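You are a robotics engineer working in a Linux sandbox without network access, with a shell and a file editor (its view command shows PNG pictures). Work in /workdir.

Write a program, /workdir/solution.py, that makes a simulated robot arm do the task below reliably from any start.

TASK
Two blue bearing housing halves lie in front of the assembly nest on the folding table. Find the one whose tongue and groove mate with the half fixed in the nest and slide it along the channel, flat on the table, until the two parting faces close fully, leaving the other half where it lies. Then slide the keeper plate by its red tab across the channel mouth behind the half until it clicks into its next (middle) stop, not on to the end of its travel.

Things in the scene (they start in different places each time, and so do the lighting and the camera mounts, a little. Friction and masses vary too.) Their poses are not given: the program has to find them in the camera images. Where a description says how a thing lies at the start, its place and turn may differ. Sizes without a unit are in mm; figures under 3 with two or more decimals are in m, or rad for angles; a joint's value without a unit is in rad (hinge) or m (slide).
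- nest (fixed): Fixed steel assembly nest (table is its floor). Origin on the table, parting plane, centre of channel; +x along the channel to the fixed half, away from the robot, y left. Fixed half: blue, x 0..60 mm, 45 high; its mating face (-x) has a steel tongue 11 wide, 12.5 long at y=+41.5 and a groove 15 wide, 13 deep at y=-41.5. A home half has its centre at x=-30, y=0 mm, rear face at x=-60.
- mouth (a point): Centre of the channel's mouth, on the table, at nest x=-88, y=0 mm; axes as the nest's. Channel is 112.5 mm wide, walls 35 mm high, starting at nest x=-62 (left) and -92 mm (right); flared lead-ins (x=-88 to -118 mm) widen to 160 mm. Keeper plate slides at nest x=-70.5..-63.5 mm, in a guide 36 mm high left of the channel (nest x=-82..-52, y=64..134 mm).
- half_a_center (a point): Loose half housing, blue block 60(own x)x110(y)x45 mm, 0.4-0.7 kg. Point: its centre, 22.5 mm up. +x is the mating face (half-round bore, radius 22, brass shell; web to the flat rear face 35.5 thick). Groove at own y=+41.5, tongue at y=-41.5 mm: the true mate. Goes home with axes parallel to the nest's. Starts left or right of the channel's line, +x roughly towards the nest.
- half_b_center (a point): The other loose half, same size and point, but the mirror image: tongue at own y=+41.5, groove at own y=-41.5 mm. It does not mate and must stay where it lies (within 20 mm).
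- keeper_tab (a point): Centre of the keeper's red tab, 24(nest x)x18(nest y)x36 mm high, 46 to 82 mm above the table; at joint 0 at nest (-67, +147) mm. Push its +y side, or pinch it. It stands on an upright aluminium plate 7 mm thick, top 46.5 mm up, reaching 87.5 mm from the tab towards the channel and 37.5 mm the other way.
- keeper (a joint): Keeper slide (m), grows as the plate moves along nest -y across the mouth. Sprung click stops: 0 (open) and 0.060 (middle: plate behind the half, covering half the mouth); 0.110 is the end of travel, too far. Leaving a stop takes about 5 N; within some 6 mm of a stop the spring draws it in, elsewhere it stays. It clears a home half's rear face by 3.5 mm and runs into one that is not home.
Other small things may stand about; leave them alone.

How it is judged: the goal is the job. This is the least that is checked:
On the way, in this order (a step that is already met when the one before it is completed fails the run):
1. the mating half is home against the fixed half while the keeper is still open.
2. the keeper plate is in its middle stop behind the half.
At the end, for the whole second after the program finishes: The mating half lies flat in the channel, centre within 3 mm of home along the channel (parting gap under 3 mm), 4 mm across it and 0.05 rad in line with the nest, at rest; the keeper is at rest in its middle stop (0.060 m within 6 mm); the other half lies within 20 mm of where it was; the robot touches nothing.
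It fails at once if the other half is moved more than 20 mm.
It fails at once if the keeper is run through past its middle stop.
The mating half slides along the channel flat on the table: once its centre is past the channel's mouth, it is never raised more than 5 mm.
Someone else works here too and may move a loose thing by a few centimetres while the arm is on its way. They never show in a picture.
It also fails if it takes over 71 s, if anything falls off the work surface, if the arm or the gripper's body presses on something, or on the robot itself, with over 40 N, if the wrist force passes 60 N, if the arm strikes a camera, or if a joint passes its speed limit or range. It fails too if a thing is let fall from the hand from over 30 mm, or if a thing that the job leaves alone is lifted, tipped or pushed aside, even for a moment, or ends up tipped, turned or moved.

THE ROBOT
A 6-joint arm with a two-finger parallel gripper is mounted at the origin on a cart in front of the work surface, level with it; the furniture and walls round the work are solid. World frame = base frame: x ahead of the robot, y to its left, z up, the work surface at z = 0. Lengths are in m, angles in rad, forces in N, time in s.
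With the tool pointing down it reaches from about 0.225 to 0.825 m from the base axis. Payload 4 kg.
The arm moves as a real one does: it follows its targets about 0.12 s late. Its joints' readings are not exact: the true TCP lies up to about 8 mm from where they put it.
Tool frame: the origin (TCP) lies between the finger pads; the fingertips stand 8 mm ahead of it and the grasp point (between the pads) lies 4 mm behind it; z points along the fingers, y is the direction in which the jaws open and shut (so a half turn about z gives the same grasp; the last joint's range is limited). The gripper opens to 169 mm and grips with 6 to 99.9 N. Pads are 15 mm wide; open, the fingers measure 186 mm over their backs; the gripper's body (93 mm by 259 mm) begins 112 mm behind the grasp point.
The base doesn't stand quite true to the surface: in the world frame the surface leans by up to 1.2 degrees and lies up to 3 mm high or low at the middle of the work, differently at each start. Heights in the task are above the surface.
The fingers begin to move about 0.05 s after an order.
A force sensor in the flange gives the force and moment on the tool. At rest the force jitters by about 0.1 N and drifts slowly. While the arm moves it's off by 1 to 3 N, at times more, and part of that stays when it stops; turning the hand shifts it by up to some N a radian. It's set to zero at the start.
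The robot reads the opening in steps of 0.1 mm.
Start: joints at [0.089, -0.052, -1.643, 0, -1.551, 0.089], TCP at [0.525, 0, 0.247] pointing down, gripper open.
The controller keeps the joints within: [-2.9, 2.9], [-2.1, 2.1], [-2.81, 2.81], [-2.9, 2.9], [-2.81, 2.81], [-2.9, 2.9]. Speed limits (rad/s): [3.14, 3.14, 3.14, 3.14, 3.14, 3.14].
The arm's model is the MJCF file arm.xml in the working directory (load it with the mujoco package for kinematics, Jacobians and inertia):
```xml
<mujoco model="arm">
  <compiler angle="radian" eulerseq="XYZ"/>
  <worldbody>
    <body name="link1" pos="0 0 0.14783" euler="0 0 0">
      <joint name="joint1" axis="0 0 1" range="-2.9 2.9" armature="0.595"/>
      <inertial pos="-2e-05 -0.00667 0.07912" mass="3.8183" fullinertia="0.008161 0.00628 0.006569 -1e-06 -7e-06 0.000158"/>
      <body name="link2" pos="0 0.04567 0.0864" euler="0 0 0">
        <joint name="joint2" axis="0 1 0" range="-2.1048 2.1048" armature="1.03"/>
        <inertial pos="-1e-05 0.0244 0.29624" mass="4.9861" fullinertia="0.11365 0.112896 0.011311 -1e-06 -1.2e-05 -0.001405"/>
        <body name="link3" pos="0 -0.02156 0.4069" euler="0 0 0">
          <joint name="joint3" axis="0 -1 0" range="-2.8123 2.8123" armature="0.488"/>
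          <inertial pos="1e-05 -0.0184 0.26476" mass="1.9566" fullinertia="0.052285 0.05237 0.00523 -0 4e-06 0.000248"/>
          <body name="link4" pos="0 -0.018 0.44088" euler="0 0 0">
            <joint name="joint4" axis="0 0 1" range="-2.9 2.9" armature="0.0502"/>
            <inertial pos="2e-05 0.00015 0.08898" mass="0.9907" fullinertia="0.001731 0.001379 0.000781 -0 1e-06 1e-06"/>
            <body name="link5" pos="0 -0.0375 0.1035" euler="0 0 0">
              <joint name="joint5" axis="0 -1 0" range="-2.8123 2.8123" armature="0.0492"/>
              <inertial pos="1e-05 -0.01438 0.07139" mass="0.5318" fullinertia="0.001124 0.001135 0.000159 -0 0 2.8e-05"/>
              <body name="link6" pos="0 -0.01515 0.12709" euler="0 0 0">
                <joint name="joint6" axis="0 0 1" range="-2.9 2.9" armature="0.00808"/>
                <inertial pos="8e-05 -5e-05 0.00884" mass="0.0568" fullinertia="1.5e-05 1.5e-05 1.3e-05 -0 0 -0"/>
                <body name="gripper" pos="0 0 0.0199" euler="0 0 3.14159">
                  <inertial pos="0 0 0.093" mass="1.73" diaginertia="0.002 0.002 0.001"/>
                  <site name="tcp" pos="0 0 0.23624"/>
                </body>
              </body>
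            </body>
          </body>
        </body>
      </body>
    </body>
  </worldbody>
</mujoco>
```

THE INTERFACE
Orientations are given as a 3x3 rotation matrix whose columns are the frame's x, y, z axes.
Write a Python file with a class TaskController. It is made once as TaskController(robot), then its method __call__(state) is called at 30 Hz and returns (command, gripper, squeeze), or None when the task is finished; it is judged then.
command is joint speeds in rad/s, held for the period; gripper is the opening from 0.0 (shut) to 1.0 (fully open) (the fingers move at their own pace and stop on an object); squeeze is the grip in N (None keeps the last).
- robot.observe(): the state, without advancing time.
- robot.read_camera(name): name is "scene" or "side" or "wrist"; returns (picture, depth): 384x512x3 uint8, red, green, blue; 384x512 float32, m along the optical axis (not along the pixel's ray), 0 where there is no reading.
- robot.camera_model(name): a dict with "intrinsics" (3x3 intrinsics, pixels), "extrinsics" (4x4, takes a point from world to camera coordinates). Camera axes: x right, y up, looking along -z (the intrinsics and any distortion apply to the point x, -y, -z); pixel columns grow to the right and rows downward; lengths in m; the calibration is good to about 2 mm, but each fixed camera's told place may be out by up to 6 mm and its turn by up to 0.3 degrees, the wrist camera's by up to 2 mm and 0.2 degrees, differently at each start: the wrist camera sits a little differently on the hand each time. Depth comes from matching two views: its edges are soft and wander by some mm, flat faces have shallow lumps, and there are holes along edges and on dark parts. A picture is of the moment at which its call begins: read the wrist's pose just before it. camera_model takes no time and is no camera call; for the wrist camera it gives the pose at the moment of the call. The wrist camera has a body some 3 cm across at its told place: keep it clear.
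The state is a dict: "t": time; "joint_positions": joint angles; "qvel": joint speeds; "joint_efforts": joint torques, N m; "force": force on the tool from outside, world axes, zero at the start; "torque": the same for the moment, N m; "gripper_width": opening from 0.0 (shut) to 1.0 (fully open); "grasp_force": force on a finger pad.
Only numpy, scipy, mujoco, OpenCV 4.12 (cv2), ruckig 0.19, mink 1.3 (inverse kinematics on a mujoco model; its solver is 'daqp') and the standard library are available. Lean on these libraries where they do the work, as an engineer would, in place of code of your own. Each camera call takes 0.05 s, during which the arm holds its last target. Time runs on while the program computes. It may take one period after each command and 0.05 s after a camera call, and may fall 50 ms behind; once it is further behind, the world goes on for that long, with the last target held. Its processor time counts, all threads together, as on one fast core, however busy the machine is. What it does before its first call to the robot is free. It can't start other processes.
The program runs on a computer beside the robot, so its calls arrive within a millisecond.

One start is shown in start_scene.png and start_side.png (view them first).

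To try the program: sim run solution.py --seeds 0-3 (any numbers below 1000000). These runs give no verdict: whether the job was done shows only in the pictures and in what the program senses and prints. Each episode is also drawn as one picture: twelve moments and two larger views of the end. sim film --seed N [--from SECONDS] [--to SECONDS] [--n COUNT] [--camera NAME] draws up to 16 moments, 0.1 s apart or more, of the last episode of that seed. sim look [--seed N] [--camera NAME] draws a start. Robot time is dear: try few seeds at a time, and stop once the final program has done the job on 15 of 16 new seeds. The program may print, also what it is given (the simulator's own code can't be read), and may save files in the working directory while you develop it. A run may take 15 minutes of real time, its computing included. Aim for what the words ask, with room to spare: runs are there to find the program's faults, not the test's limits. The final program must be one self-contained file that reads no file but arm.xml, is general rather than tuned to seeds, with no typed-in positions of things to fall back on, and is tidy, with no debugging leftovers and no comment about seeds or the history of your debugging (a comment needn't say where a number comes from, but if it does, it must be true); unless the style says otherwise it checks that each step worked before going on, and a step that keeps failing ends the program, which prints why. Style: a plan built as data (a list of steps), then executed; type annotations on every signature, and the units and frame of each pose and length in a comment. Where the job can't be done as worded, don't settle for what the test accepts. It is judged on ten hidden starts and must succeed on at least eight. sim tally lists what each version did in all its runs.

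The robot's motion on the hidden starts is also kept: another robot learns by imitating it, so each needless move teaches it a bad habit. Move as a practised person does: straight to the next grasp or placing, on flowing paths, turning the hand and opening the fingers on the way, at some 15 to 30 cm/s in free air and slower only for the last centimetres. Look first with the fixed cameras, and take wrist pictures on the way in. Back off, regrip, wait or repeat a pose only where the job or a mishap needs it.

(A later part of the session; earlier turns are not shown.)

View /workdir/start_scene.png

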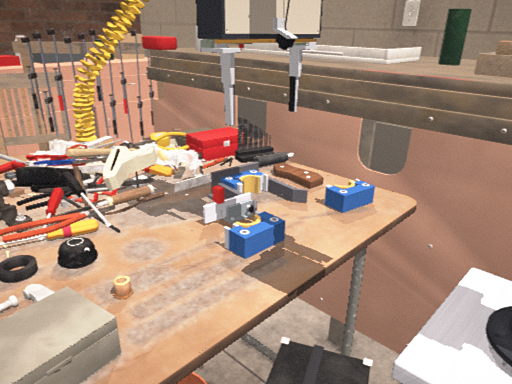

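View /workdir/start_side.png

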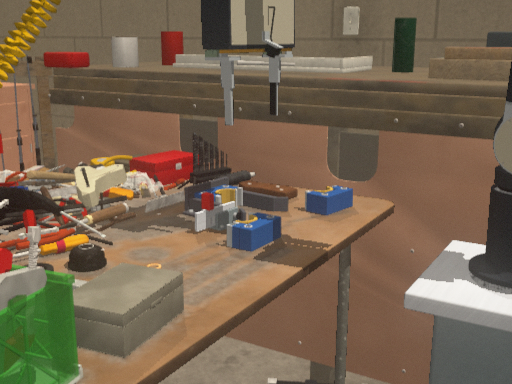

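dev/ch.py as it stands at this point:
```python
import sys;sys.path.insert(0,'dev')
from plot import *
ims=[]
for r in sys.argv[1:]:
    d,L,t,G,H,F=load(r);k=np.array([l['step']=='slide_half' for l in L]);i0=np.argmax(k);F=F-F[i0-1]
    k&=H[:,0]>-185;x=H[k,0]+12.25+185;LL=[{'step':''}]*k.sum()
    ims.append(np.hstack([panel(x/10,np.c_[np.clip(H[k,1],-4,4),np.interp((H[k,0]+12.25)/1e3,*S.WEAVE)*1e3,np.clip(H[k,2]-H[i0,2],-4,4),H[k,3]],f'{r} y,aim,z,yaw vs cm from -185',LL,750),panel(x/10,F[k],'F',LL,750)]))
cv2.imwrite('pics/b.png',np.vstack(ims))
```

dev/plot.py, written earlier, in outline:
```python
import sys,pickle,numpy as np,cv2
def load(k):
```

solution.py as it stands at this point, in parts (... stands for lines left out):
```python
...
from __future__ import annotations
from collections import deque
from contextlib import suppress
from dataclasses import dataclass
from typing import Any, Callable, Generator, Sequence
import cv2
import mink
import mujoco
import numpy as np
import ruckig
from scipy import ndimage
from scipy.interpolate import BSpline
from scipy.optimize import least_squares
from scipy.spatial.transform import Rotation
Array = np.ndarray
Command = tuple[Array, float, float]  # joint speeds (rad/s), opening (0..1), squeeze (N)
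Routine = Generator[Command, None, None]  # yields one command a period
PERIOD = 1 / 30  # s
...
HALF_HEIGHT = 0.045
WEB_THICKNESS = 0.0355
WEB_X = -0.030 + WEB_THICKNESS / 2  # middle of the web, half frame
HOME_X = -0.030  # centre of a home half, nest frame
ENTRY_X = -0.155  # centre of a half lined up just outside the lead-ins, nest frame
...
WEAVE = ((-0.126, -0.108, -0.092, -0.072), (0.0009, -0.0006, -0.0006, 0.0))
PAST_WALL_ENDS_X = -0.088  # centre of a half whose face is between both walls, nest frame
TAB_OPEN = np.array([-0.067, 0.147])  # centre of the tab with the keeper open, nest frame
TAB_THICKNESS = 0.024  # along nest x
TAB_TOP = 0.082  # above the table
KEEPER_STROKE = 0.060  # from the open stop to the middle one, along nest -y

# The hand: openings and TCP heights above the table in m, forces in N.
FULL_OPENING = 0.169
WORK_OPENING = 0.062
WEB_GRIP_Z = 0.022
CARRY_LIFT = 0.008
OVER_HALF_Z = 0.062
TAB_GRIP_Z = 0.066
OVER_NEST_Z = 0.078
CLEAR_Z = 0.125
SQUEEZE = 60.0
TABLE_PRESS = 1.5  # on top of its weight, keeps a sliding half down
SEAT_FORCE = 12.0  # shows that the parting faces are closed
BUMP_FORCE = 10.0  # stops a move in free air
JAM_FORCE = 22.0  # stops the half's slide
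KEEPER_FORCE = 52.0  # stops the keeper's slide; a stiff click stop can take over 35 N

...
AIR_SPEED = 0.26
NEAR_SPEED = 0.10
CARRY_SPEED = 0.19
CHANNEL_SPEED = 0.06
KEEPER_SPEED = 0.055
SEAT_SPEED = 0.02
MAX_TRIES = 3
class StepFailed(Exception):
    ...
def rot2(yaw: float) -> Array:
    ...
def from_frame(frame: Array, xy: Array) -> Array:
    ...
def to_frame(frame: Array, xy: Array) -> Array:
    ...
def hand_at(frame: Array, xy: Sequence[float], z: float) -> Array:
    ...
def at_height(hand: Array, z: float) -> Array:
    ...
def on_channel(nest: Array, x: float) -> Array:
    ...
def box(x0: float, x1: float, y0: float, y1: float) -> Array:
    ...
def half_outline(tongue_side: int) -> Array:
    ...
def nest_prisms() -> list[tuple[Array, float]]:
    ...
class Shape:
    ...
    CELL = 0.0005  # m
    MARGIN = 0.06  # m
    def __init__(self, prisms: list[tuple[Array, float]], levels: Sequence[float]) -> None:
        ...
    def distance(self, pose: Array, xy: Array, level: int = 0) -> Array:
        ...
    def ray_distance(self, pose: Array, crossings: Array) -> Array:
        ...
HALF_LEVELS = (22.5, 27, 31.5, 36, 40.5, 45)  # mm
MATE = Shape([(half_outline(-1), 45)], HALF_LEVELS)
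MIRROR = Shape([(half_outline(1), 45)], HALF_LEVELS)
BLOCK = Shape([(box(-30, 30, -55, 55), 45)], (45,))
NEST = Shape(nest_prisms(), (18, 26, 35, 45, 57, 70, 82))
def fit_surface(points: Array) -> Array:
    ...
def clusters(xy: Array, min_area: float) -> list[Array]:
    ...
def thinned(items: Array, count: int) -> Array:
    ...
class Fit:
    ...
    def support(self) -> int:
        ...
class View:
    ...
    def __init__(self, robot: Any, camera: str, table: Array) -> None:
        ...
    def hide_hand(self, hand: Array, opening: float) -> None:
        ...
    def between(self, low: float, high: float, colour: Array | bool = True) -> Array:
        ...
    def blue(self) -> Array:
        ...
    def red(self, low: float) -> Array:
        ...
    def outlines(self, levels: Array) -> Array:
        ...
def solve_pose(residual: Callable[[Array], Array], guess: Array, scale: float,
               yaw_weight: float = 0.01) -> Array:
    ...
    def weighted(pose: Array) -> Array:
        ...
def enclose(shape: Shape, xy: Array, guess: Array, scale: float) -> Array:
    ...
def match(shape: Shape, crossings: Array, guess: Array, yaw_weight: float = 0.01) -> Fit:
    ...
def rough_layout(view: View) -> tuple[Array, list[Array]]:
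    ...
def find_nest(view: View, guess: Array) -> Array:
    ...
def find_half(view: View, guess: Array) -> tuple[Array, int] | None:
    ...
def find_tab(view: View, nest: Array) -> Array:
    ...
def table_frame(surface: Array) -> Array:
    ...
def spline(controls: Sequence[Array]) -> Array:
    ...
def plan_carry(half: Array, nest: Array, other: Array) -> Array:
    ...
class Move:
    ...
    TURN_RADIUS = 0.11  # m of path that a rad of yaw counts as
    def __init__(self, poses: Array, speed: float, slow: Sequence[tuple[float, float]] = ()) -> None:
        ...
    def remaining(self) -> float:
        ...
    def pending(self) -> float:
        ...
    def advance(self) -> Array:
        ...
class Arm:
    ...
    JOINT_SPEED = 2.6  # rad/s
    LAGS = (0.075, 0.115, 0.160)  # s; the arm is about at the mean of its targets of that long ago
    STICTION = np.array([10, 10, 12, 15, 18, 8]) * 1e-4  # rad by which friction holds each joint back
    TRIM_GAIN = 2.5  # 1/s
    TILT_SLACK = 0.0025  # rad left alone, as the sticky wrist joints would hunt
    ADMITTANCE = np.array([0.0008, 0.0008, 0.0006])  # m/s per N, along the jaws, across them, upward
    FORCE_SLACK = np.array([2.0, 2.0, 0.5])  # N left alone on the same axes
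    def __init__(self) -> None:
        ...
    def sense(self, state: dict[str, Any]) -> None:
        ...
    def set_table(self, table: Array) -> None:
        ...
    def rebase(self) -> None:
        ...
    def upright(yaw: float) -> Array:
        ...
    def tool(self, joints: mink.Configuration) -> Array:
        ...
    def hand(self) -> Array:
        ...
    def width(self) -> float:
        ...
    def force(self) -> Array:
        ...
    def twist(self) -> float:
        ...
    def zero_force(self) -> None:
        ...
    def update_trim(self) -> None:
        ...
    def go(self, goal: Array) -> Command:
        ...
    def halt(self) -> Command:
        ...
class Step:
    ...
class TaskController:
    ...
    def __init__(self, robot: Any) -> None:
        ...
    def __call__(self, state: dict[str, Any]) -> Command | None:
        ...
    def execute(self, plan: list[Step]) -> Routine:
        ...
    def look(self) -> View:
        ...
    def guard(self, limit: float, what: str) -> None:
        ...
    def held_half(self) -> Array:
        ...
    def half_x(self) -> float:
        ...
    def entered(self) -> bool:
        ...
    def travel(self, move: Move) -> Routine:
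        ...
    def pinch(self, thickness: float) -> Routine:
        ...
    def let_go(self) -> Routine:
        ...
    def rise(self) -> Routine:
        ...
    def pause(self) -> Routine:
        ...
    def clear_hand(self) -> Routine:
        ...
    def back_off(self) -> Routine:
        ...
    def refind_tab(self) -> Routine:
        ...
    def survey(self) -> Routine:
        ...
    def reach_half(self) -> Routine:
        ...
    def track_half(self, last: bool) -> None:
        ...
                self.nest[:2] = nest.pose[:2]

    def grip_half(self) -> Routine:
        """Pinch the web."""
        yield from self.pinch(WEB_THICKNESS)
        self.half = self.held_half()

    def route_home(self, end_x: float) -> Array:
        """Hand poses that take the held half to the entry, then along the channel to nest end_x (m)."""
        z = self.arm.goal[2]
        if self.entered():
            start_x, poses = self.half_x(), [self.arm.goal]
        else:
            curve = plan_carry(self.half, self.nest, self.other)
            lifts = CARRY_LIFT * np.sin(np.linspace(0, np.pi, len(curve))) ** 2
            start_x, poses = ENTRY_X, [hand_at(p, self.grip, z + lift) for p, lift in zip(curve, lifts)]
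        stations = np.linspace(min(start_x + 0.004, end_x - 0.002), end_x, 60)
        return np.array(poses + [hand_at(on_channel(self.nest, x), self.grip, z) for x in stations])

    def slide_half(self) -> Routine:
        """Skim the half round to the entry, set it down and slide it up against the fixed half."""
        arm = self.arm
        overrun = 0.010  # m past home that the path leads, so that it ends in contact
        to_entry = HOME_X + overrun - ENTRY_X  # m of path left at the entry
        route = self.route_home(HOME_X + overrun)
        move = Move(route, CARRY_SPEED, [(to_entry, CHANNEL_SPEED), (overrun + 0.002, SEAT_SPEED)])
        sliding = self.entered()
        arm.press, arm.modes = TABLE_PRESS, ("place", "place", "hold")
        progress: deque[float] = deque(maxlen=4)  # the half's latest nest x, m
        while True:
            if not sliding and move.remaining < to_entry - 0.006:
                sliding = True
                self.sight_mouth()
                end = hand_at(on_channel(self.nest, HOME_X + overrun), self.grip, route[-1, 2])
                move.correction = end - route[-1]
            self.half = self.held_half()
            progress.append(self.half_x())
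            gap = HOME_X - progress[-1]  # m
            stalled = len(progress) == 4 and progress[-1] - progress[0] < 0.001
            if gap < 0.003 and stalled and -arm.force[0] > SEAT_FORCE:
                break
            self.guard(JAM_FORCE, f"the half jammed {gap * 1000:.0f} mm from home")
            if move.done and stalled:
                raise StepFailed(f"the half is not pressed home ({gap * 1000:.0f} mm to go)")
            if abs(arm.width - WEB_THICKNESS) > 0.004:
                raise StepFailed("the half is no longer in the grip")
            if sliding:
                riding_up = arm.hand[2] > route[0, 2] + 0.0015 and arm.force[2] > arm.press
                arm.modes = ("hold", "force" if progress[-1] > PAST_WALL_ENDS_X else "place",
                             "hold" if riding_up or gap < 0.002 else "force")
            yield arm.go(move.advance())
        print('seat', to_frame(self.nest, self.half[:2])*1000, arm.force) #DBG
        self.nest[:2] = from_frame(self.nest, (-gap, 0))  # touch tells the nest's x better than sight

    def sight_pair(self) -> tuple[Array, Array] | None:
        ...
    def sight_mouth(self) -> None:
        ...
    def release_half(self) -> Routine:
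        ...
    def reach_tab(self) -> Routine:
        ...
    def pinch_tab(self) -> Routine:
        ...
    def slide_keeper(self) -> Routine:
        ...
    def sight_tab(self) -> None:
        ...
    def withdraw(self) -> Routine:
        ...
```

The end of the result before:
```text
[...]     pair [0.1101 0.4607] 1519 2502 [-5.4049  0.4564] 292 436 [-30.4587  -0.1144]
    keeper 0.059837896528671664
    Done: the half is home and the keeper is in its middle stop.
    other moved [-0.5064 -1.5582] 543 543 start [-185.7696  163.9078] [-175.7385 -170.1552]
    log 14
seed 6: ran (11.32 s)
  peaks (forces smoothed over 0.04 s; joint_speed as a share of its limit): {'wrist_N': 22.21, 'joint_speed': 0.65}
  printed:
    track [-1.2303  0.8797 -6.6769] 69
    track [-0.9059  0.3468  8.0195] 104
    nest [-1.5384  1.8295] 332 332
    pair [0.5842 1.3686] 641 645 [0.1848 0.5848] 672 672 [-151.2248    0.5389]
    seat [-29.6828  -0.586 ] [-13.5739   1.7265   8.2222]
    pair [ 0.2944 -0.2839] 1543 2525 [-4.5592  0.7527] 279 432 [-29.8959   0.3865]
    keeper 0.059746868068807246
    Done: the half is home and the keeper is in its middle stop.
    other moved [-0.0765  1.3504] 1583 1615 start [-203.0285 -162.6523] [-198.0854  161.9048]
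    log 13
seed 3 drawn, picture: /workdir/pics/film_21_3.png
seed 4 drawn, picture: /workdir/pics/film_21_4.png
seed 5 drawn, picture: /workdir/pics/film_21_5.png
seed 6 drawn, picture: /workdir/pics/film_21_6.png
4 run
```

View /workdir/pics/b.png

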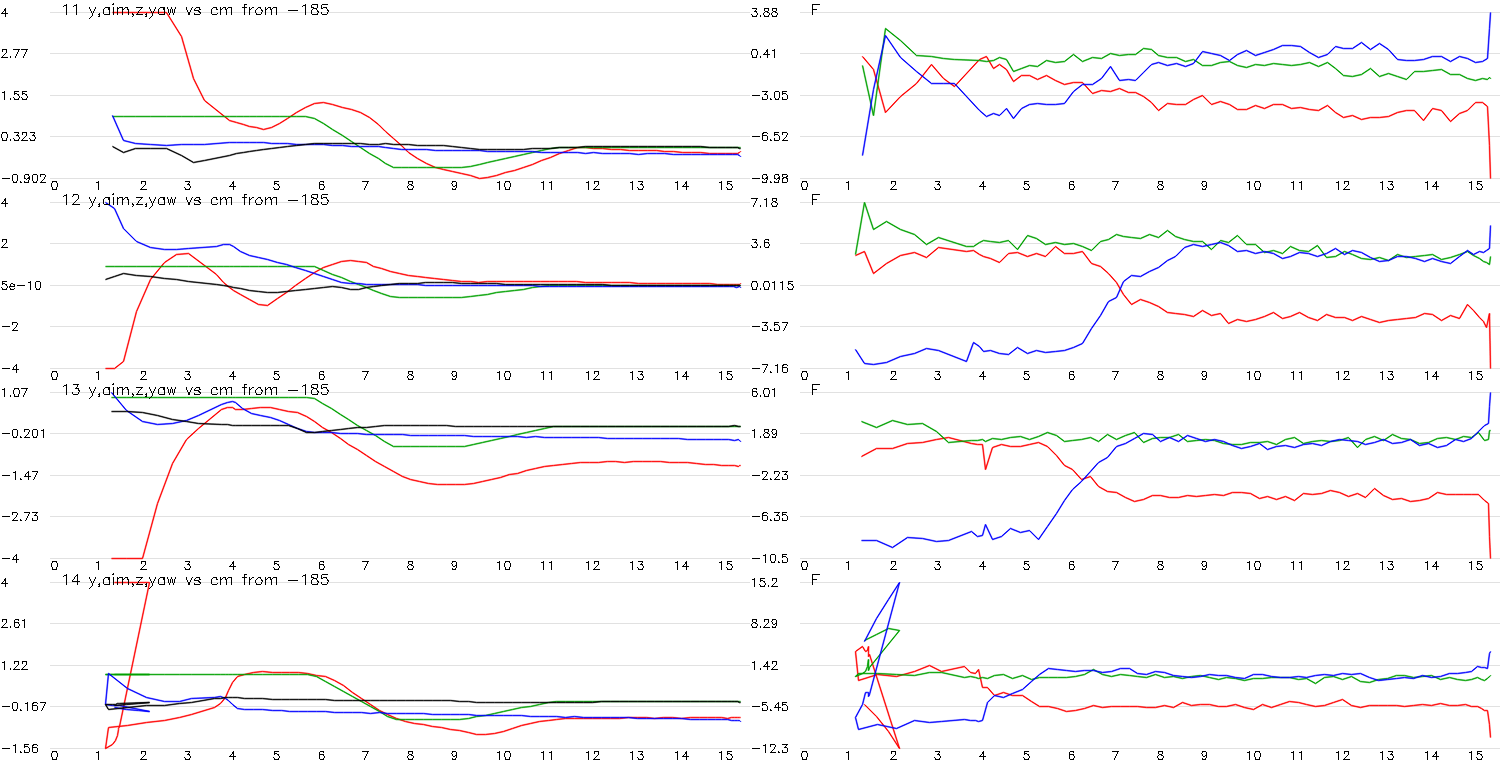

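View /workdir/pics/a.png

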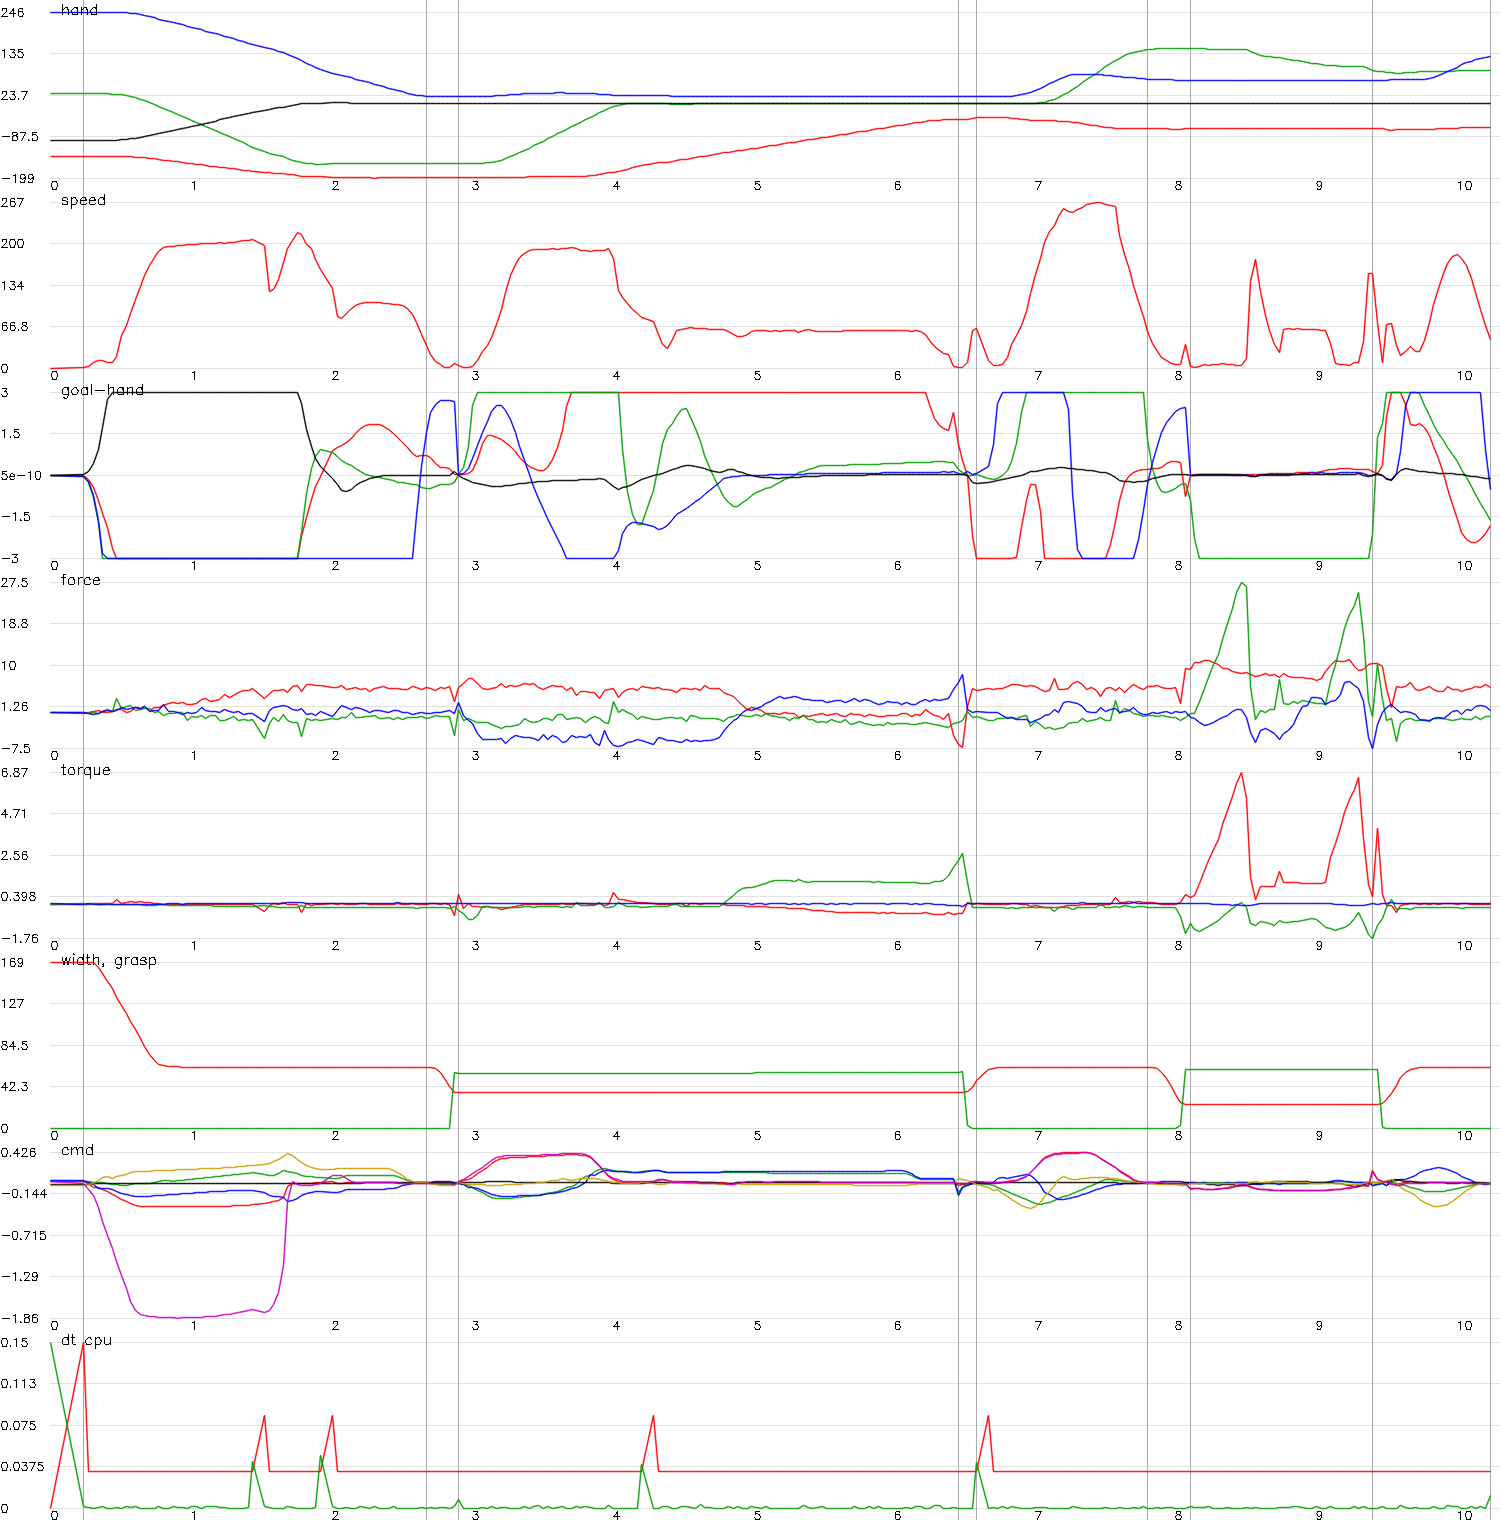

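```bash
cd /workdir; python - <<'E'
exec(open('dev/ed.py').read())
rep('arm.press, arm.modes = TABLE_PRESS, ("place", "place", "hold")','arm.press, arm.modes = TABLE_PRESS, ("place", "place", "place")')
rep("CARRY_LIFT = 0.008\n","")
rep("SQUEEZE = 60.0","CARRY_LIFT = 0.006  # above WEB_GRIP_Z, half-way to the entry\nTOUCH_DOWN_LIFT = 0.001  # what is left of that at the entry\nSQUEEZE = 60.0")
between("    def route_home","    def slide_half",'''    def route_home(self, end_x: float) -> Array:
        """Hand poses that take the held half to the entry, then along the channel to nest end_x (m)."""
        z = self.arm.goal[2]
        if self.entered():
            start_x, last_lift, poses = self.half_x(), 0.0, [self.arm.goal]
        else:
            start_x, last_lift = ENTRY_X, TOUCH_DOWN_LIFT
            curve = plan_carry(self.half, self.nest, self.other)
            share = np.linspace(0, 1, len(curve))
            lifts = CARRY_LIFT * np.sin(np.pi * share) ** 2 + last_lift * share
            poses = [hand_at(pose, self.grip, z + lift) for pose, lift in zip(curve, lifts)]
        for x in np.linspace(min(start_x + 0.004, end_x - 0.002), end_x, 60):
            lift = np.interp(x - start_x, (0, 0.012), (last_lift, 0))
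            poses.append(hand_at(on_channel(self.nest, x), self.grip, z + lift))
        return np.array(poses)

''')
save()
E
sim run dev/wrap.py --seeds 5,7,8,9,10,11 || sim run dev/wrap.py --seeds 7-12; python dev/ch.py 15 16 17 18 19 20
```

View /workdir/pics/b.png

```text
seed 5: ran (11.57 s, 0.06 s of it while the program computed)
  peaks (forces smoothed over 0.04 s; joint_speed as a share of its limit): {'wrist_N': 32.47, 'joint_speed': 0.49}
  printed:
    track [-1.0914  3.3586 -2.5073] 147
    track [-1.062   1.2784 -4.1984] 118
    nest [-1.7616  4.2349] 376 434
    pair [-1.4917 -0.4236] 662 669 [-0.0839 -0.3597] 661 668 [-151.0743   -0.1549]
    seat [-28.4551   0.2181] [-13.6237   0.1377   6.5813]
    pair [-1.6299  0.3935] 1524 2430 [-5.36 -0.26] 268 389 [-28.5225  -0.3307]
    keeper 0.06013674871279184
    Done: the half is home and the keeper is in its middle stop.
    other moved [ 0.7702 -0.1546] 545 543 start [-187.0043  163.9997] [-176.9732 -170.0634]
    log 15
seed 7: ran (11.33 s, 0.05 s of it while the program computed)
  peaks (forces smoothed over 0.04 s; joint_speed as a share of its limit): {'wrist_N': 28.38, 'joint_speed': 0.45}
  printed:
    track [-1.5973  2.0747 -3.8649] 131
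    track [0.2773 0.6023 3.7214] 100
    nest [-0.3773  1.9488] 534 634
    pair [-2.2826 -0.1632] 655 663 [-0.8232  0.192 ] 670 673 [-150.1296    1.0446]
    seat [-29.7612  -1.6923] [-14.9216   0.4758   9.1233]
    pair [-0.3997 -0.4542] 1532 2507 [-5.8835  0.3754] 308 449 [-30.1779  -0.597 ]
    keeper 0.05980108560817954
    Done: the half is home and the keeper is in its middle stop.
    other moved [-0.252   0.7624] 536 535 start [-180.1394  152.0584] [-201.1015 -154.145 ]
    log 16
seed 8: ran (11.55 s)
  peaks (forces smoothed over 0.04 s; joint_speed as a share of its limit): {'wrist_N': 24.81, 'joint_speed': 0.35}
  printed:
    track [-1.1354  1.3041 -0.6119] 156
    track [-0.2006  0.4906  2.8788] 111
    nest [-0.4831  2.07  ] 457 520
    pair [-1.7008 -0.0241] 683 683 [-0.4247  0.2958] 684 684 [-150.8841   -0.108 ]
    seat [-28.9718  -1.0291] [-12.8992   1.0051   7.6614]
    pair [-1.2135 -0.1138] 1510 2429 [-5.4172 -0.3514] 293 380 [-29.1765  -0.8293]
    keeper 0.05981238527617608
    Done: the half is home and the keeper is in its middle stop.
    other moved [ 5.3434 -6.546 ] 384 586 start [-181.7517  153.2376] [-202.0332 -160.2916]
    log 18
seed 9: ran (11.42 s)
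  peaks (forces smoothed over 0.04 s; joint_speed as a share of its limit): {'wrist_N': 19.15, 'joint_speed': 0.47}
  printed:
    track [ -0.3555   3.4765 -11.1613] 135
    track [-0.5353  0.5627  6.6382] 117
    nest [0.6411 4.5446] 323 393
    pair [-2.7318 -0.5527] 691 691 [0.863  0.6792] 624 640 [-148.7344    0.9564]
    seat [-29.3098   0.1067] [-13.3653  -1.866    7.5869]
    pair [ 0.6613 -0.174 ] 1558 2547 [-4.3585 -0.9164] 235 385 [-29.4847   0.1635]
    keeper 0.06030944919265149
    Done: the half is home and the keeper is in its middle stop.
    other moved [0.1274 2.1735] 562 567 start [-182.2004  165.8483] [-200.8143 -159.1579]
    log 17
seed 10: ran (11.32 s)
  peaks (forces smoothed over 0.04 s; joint_speed as a share of its limit): {'wrist_N': 19.48, 'joint_speed': 0.4}
  printed:
    track [ -1.3792   0.4522 -11.9395] 142
    track [ 0.0108 -0.1732  2.5958] 97
    nest [-0.9876  0.2275] 400 477
    pair [-1.7845 -0.4264] 637 641 [-1.715  -0.0248] 677 677 [-154.1163   -1.1067]
    seat [-28.9949  -1.0313] [-13.0347   2.0026   6.6938]
    pair [-2.1041 -0.4923] 1525 2368 [-5.7604  0.4177] 270 408 [-29.1654  -0.2613]
    keeper 0.05994442921189869
    Done: the half is home and the keeper is in its middle stop.
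    other moved [-0.1737 -0.3553] 709 708 start [-188.9337  151.1094] [-190.2976 -169.2491]
    log 19
seed 11: ran (12.27 s, 0.05 s of it while the program computed)
  peaks (forces smoothed over 0.04 s; joint_speed as a share of its limit): {'wrist_N': 39.88, 'joint_speed': 0.23}
  printed:
    track [ 0.9955  2.946  -6.2003] 158
    track [-0.124   1.1418 -6.8701] 112
    nest [0.6774 3.0189] 293 361
    pair [-0.9556 -0.3635] 695 699 [ 0.4306 -0.2555] 672 679 [-152.9547    0.9868]
    seat [-28.5103  -0.1244] [-13.3733   1.0977   8.0701]
    pair [-0.1747 -0.2007] 1530 2530 [-4.6452 -0.1974] 273 393 [-29.3126   0.3679]
    keeper 0.05989416322658042
    Done: the half is home and the keeper is in its middle stop.
    other moved [-0.7532 -1.0337] 738 732 start [-200.5076  164.2938] [-180.0616 -156.6155]
    log 20
seed 5 drawn, picture: /workdir/pics/film_27_5.png
seed 7 drawn, picture: /workdir/pics/film_27_7.png
seed 8 drawn, picture: /workdir/pics/film_27_8.png
seed 9 drawn, picture: /workdir/pics/film_27_9.png
seed 10 drawn, picture: /workdir/pics/film_27_10.png
seed 11 drawn, picture: /workdir/pics/film_27_11.png
6 run
```

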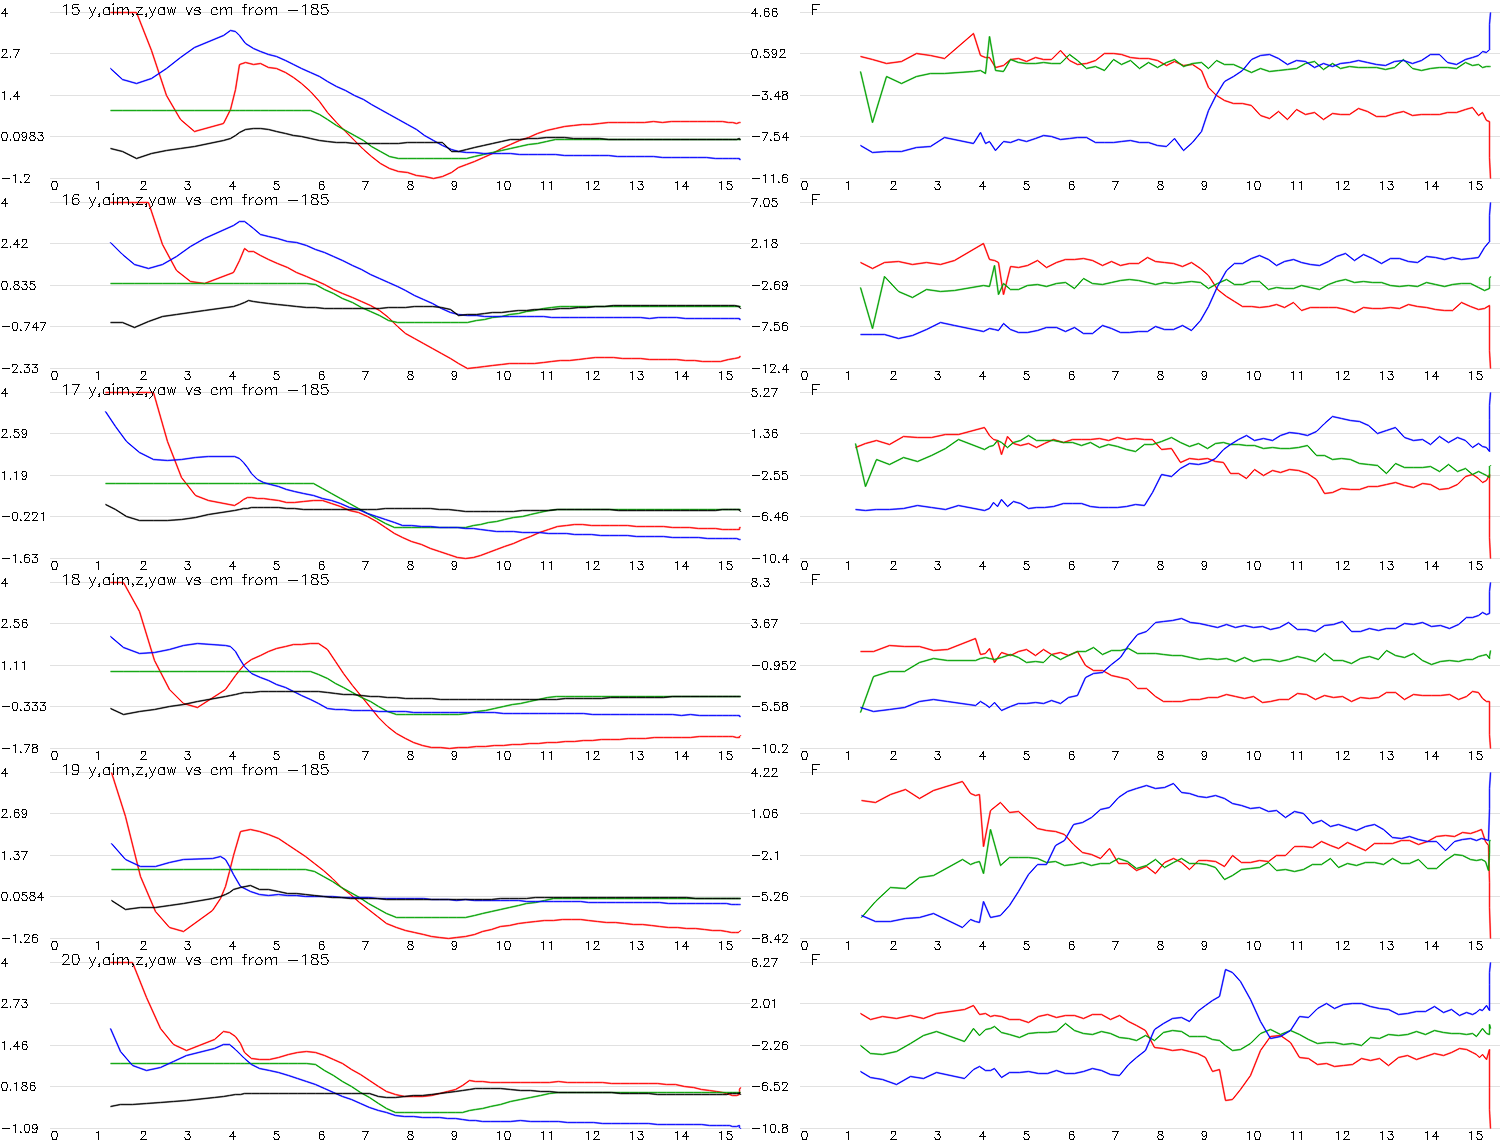

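```bash
cd /workdir; cat > dev/ba.py <<'E'
import sys;sys.path.insert(0,'dev')
from plot import *
rows=[]
for r in sys.argv[1:]:
  d=load(r)[0];p=[p[1] for p in d['pics'] if p[0]=='scene']
  rows.append(np.hstack([p[0][120:],p[-1][120:],cv2.absdiff(p[0],p[-1])[120:]]))
cv2.imwrite('pics/b.png',np.vstack(rows)[...,::-1])
E
python dev/ba.py 18 15 16 17 19 20
```

View /workdir/pics/b.png

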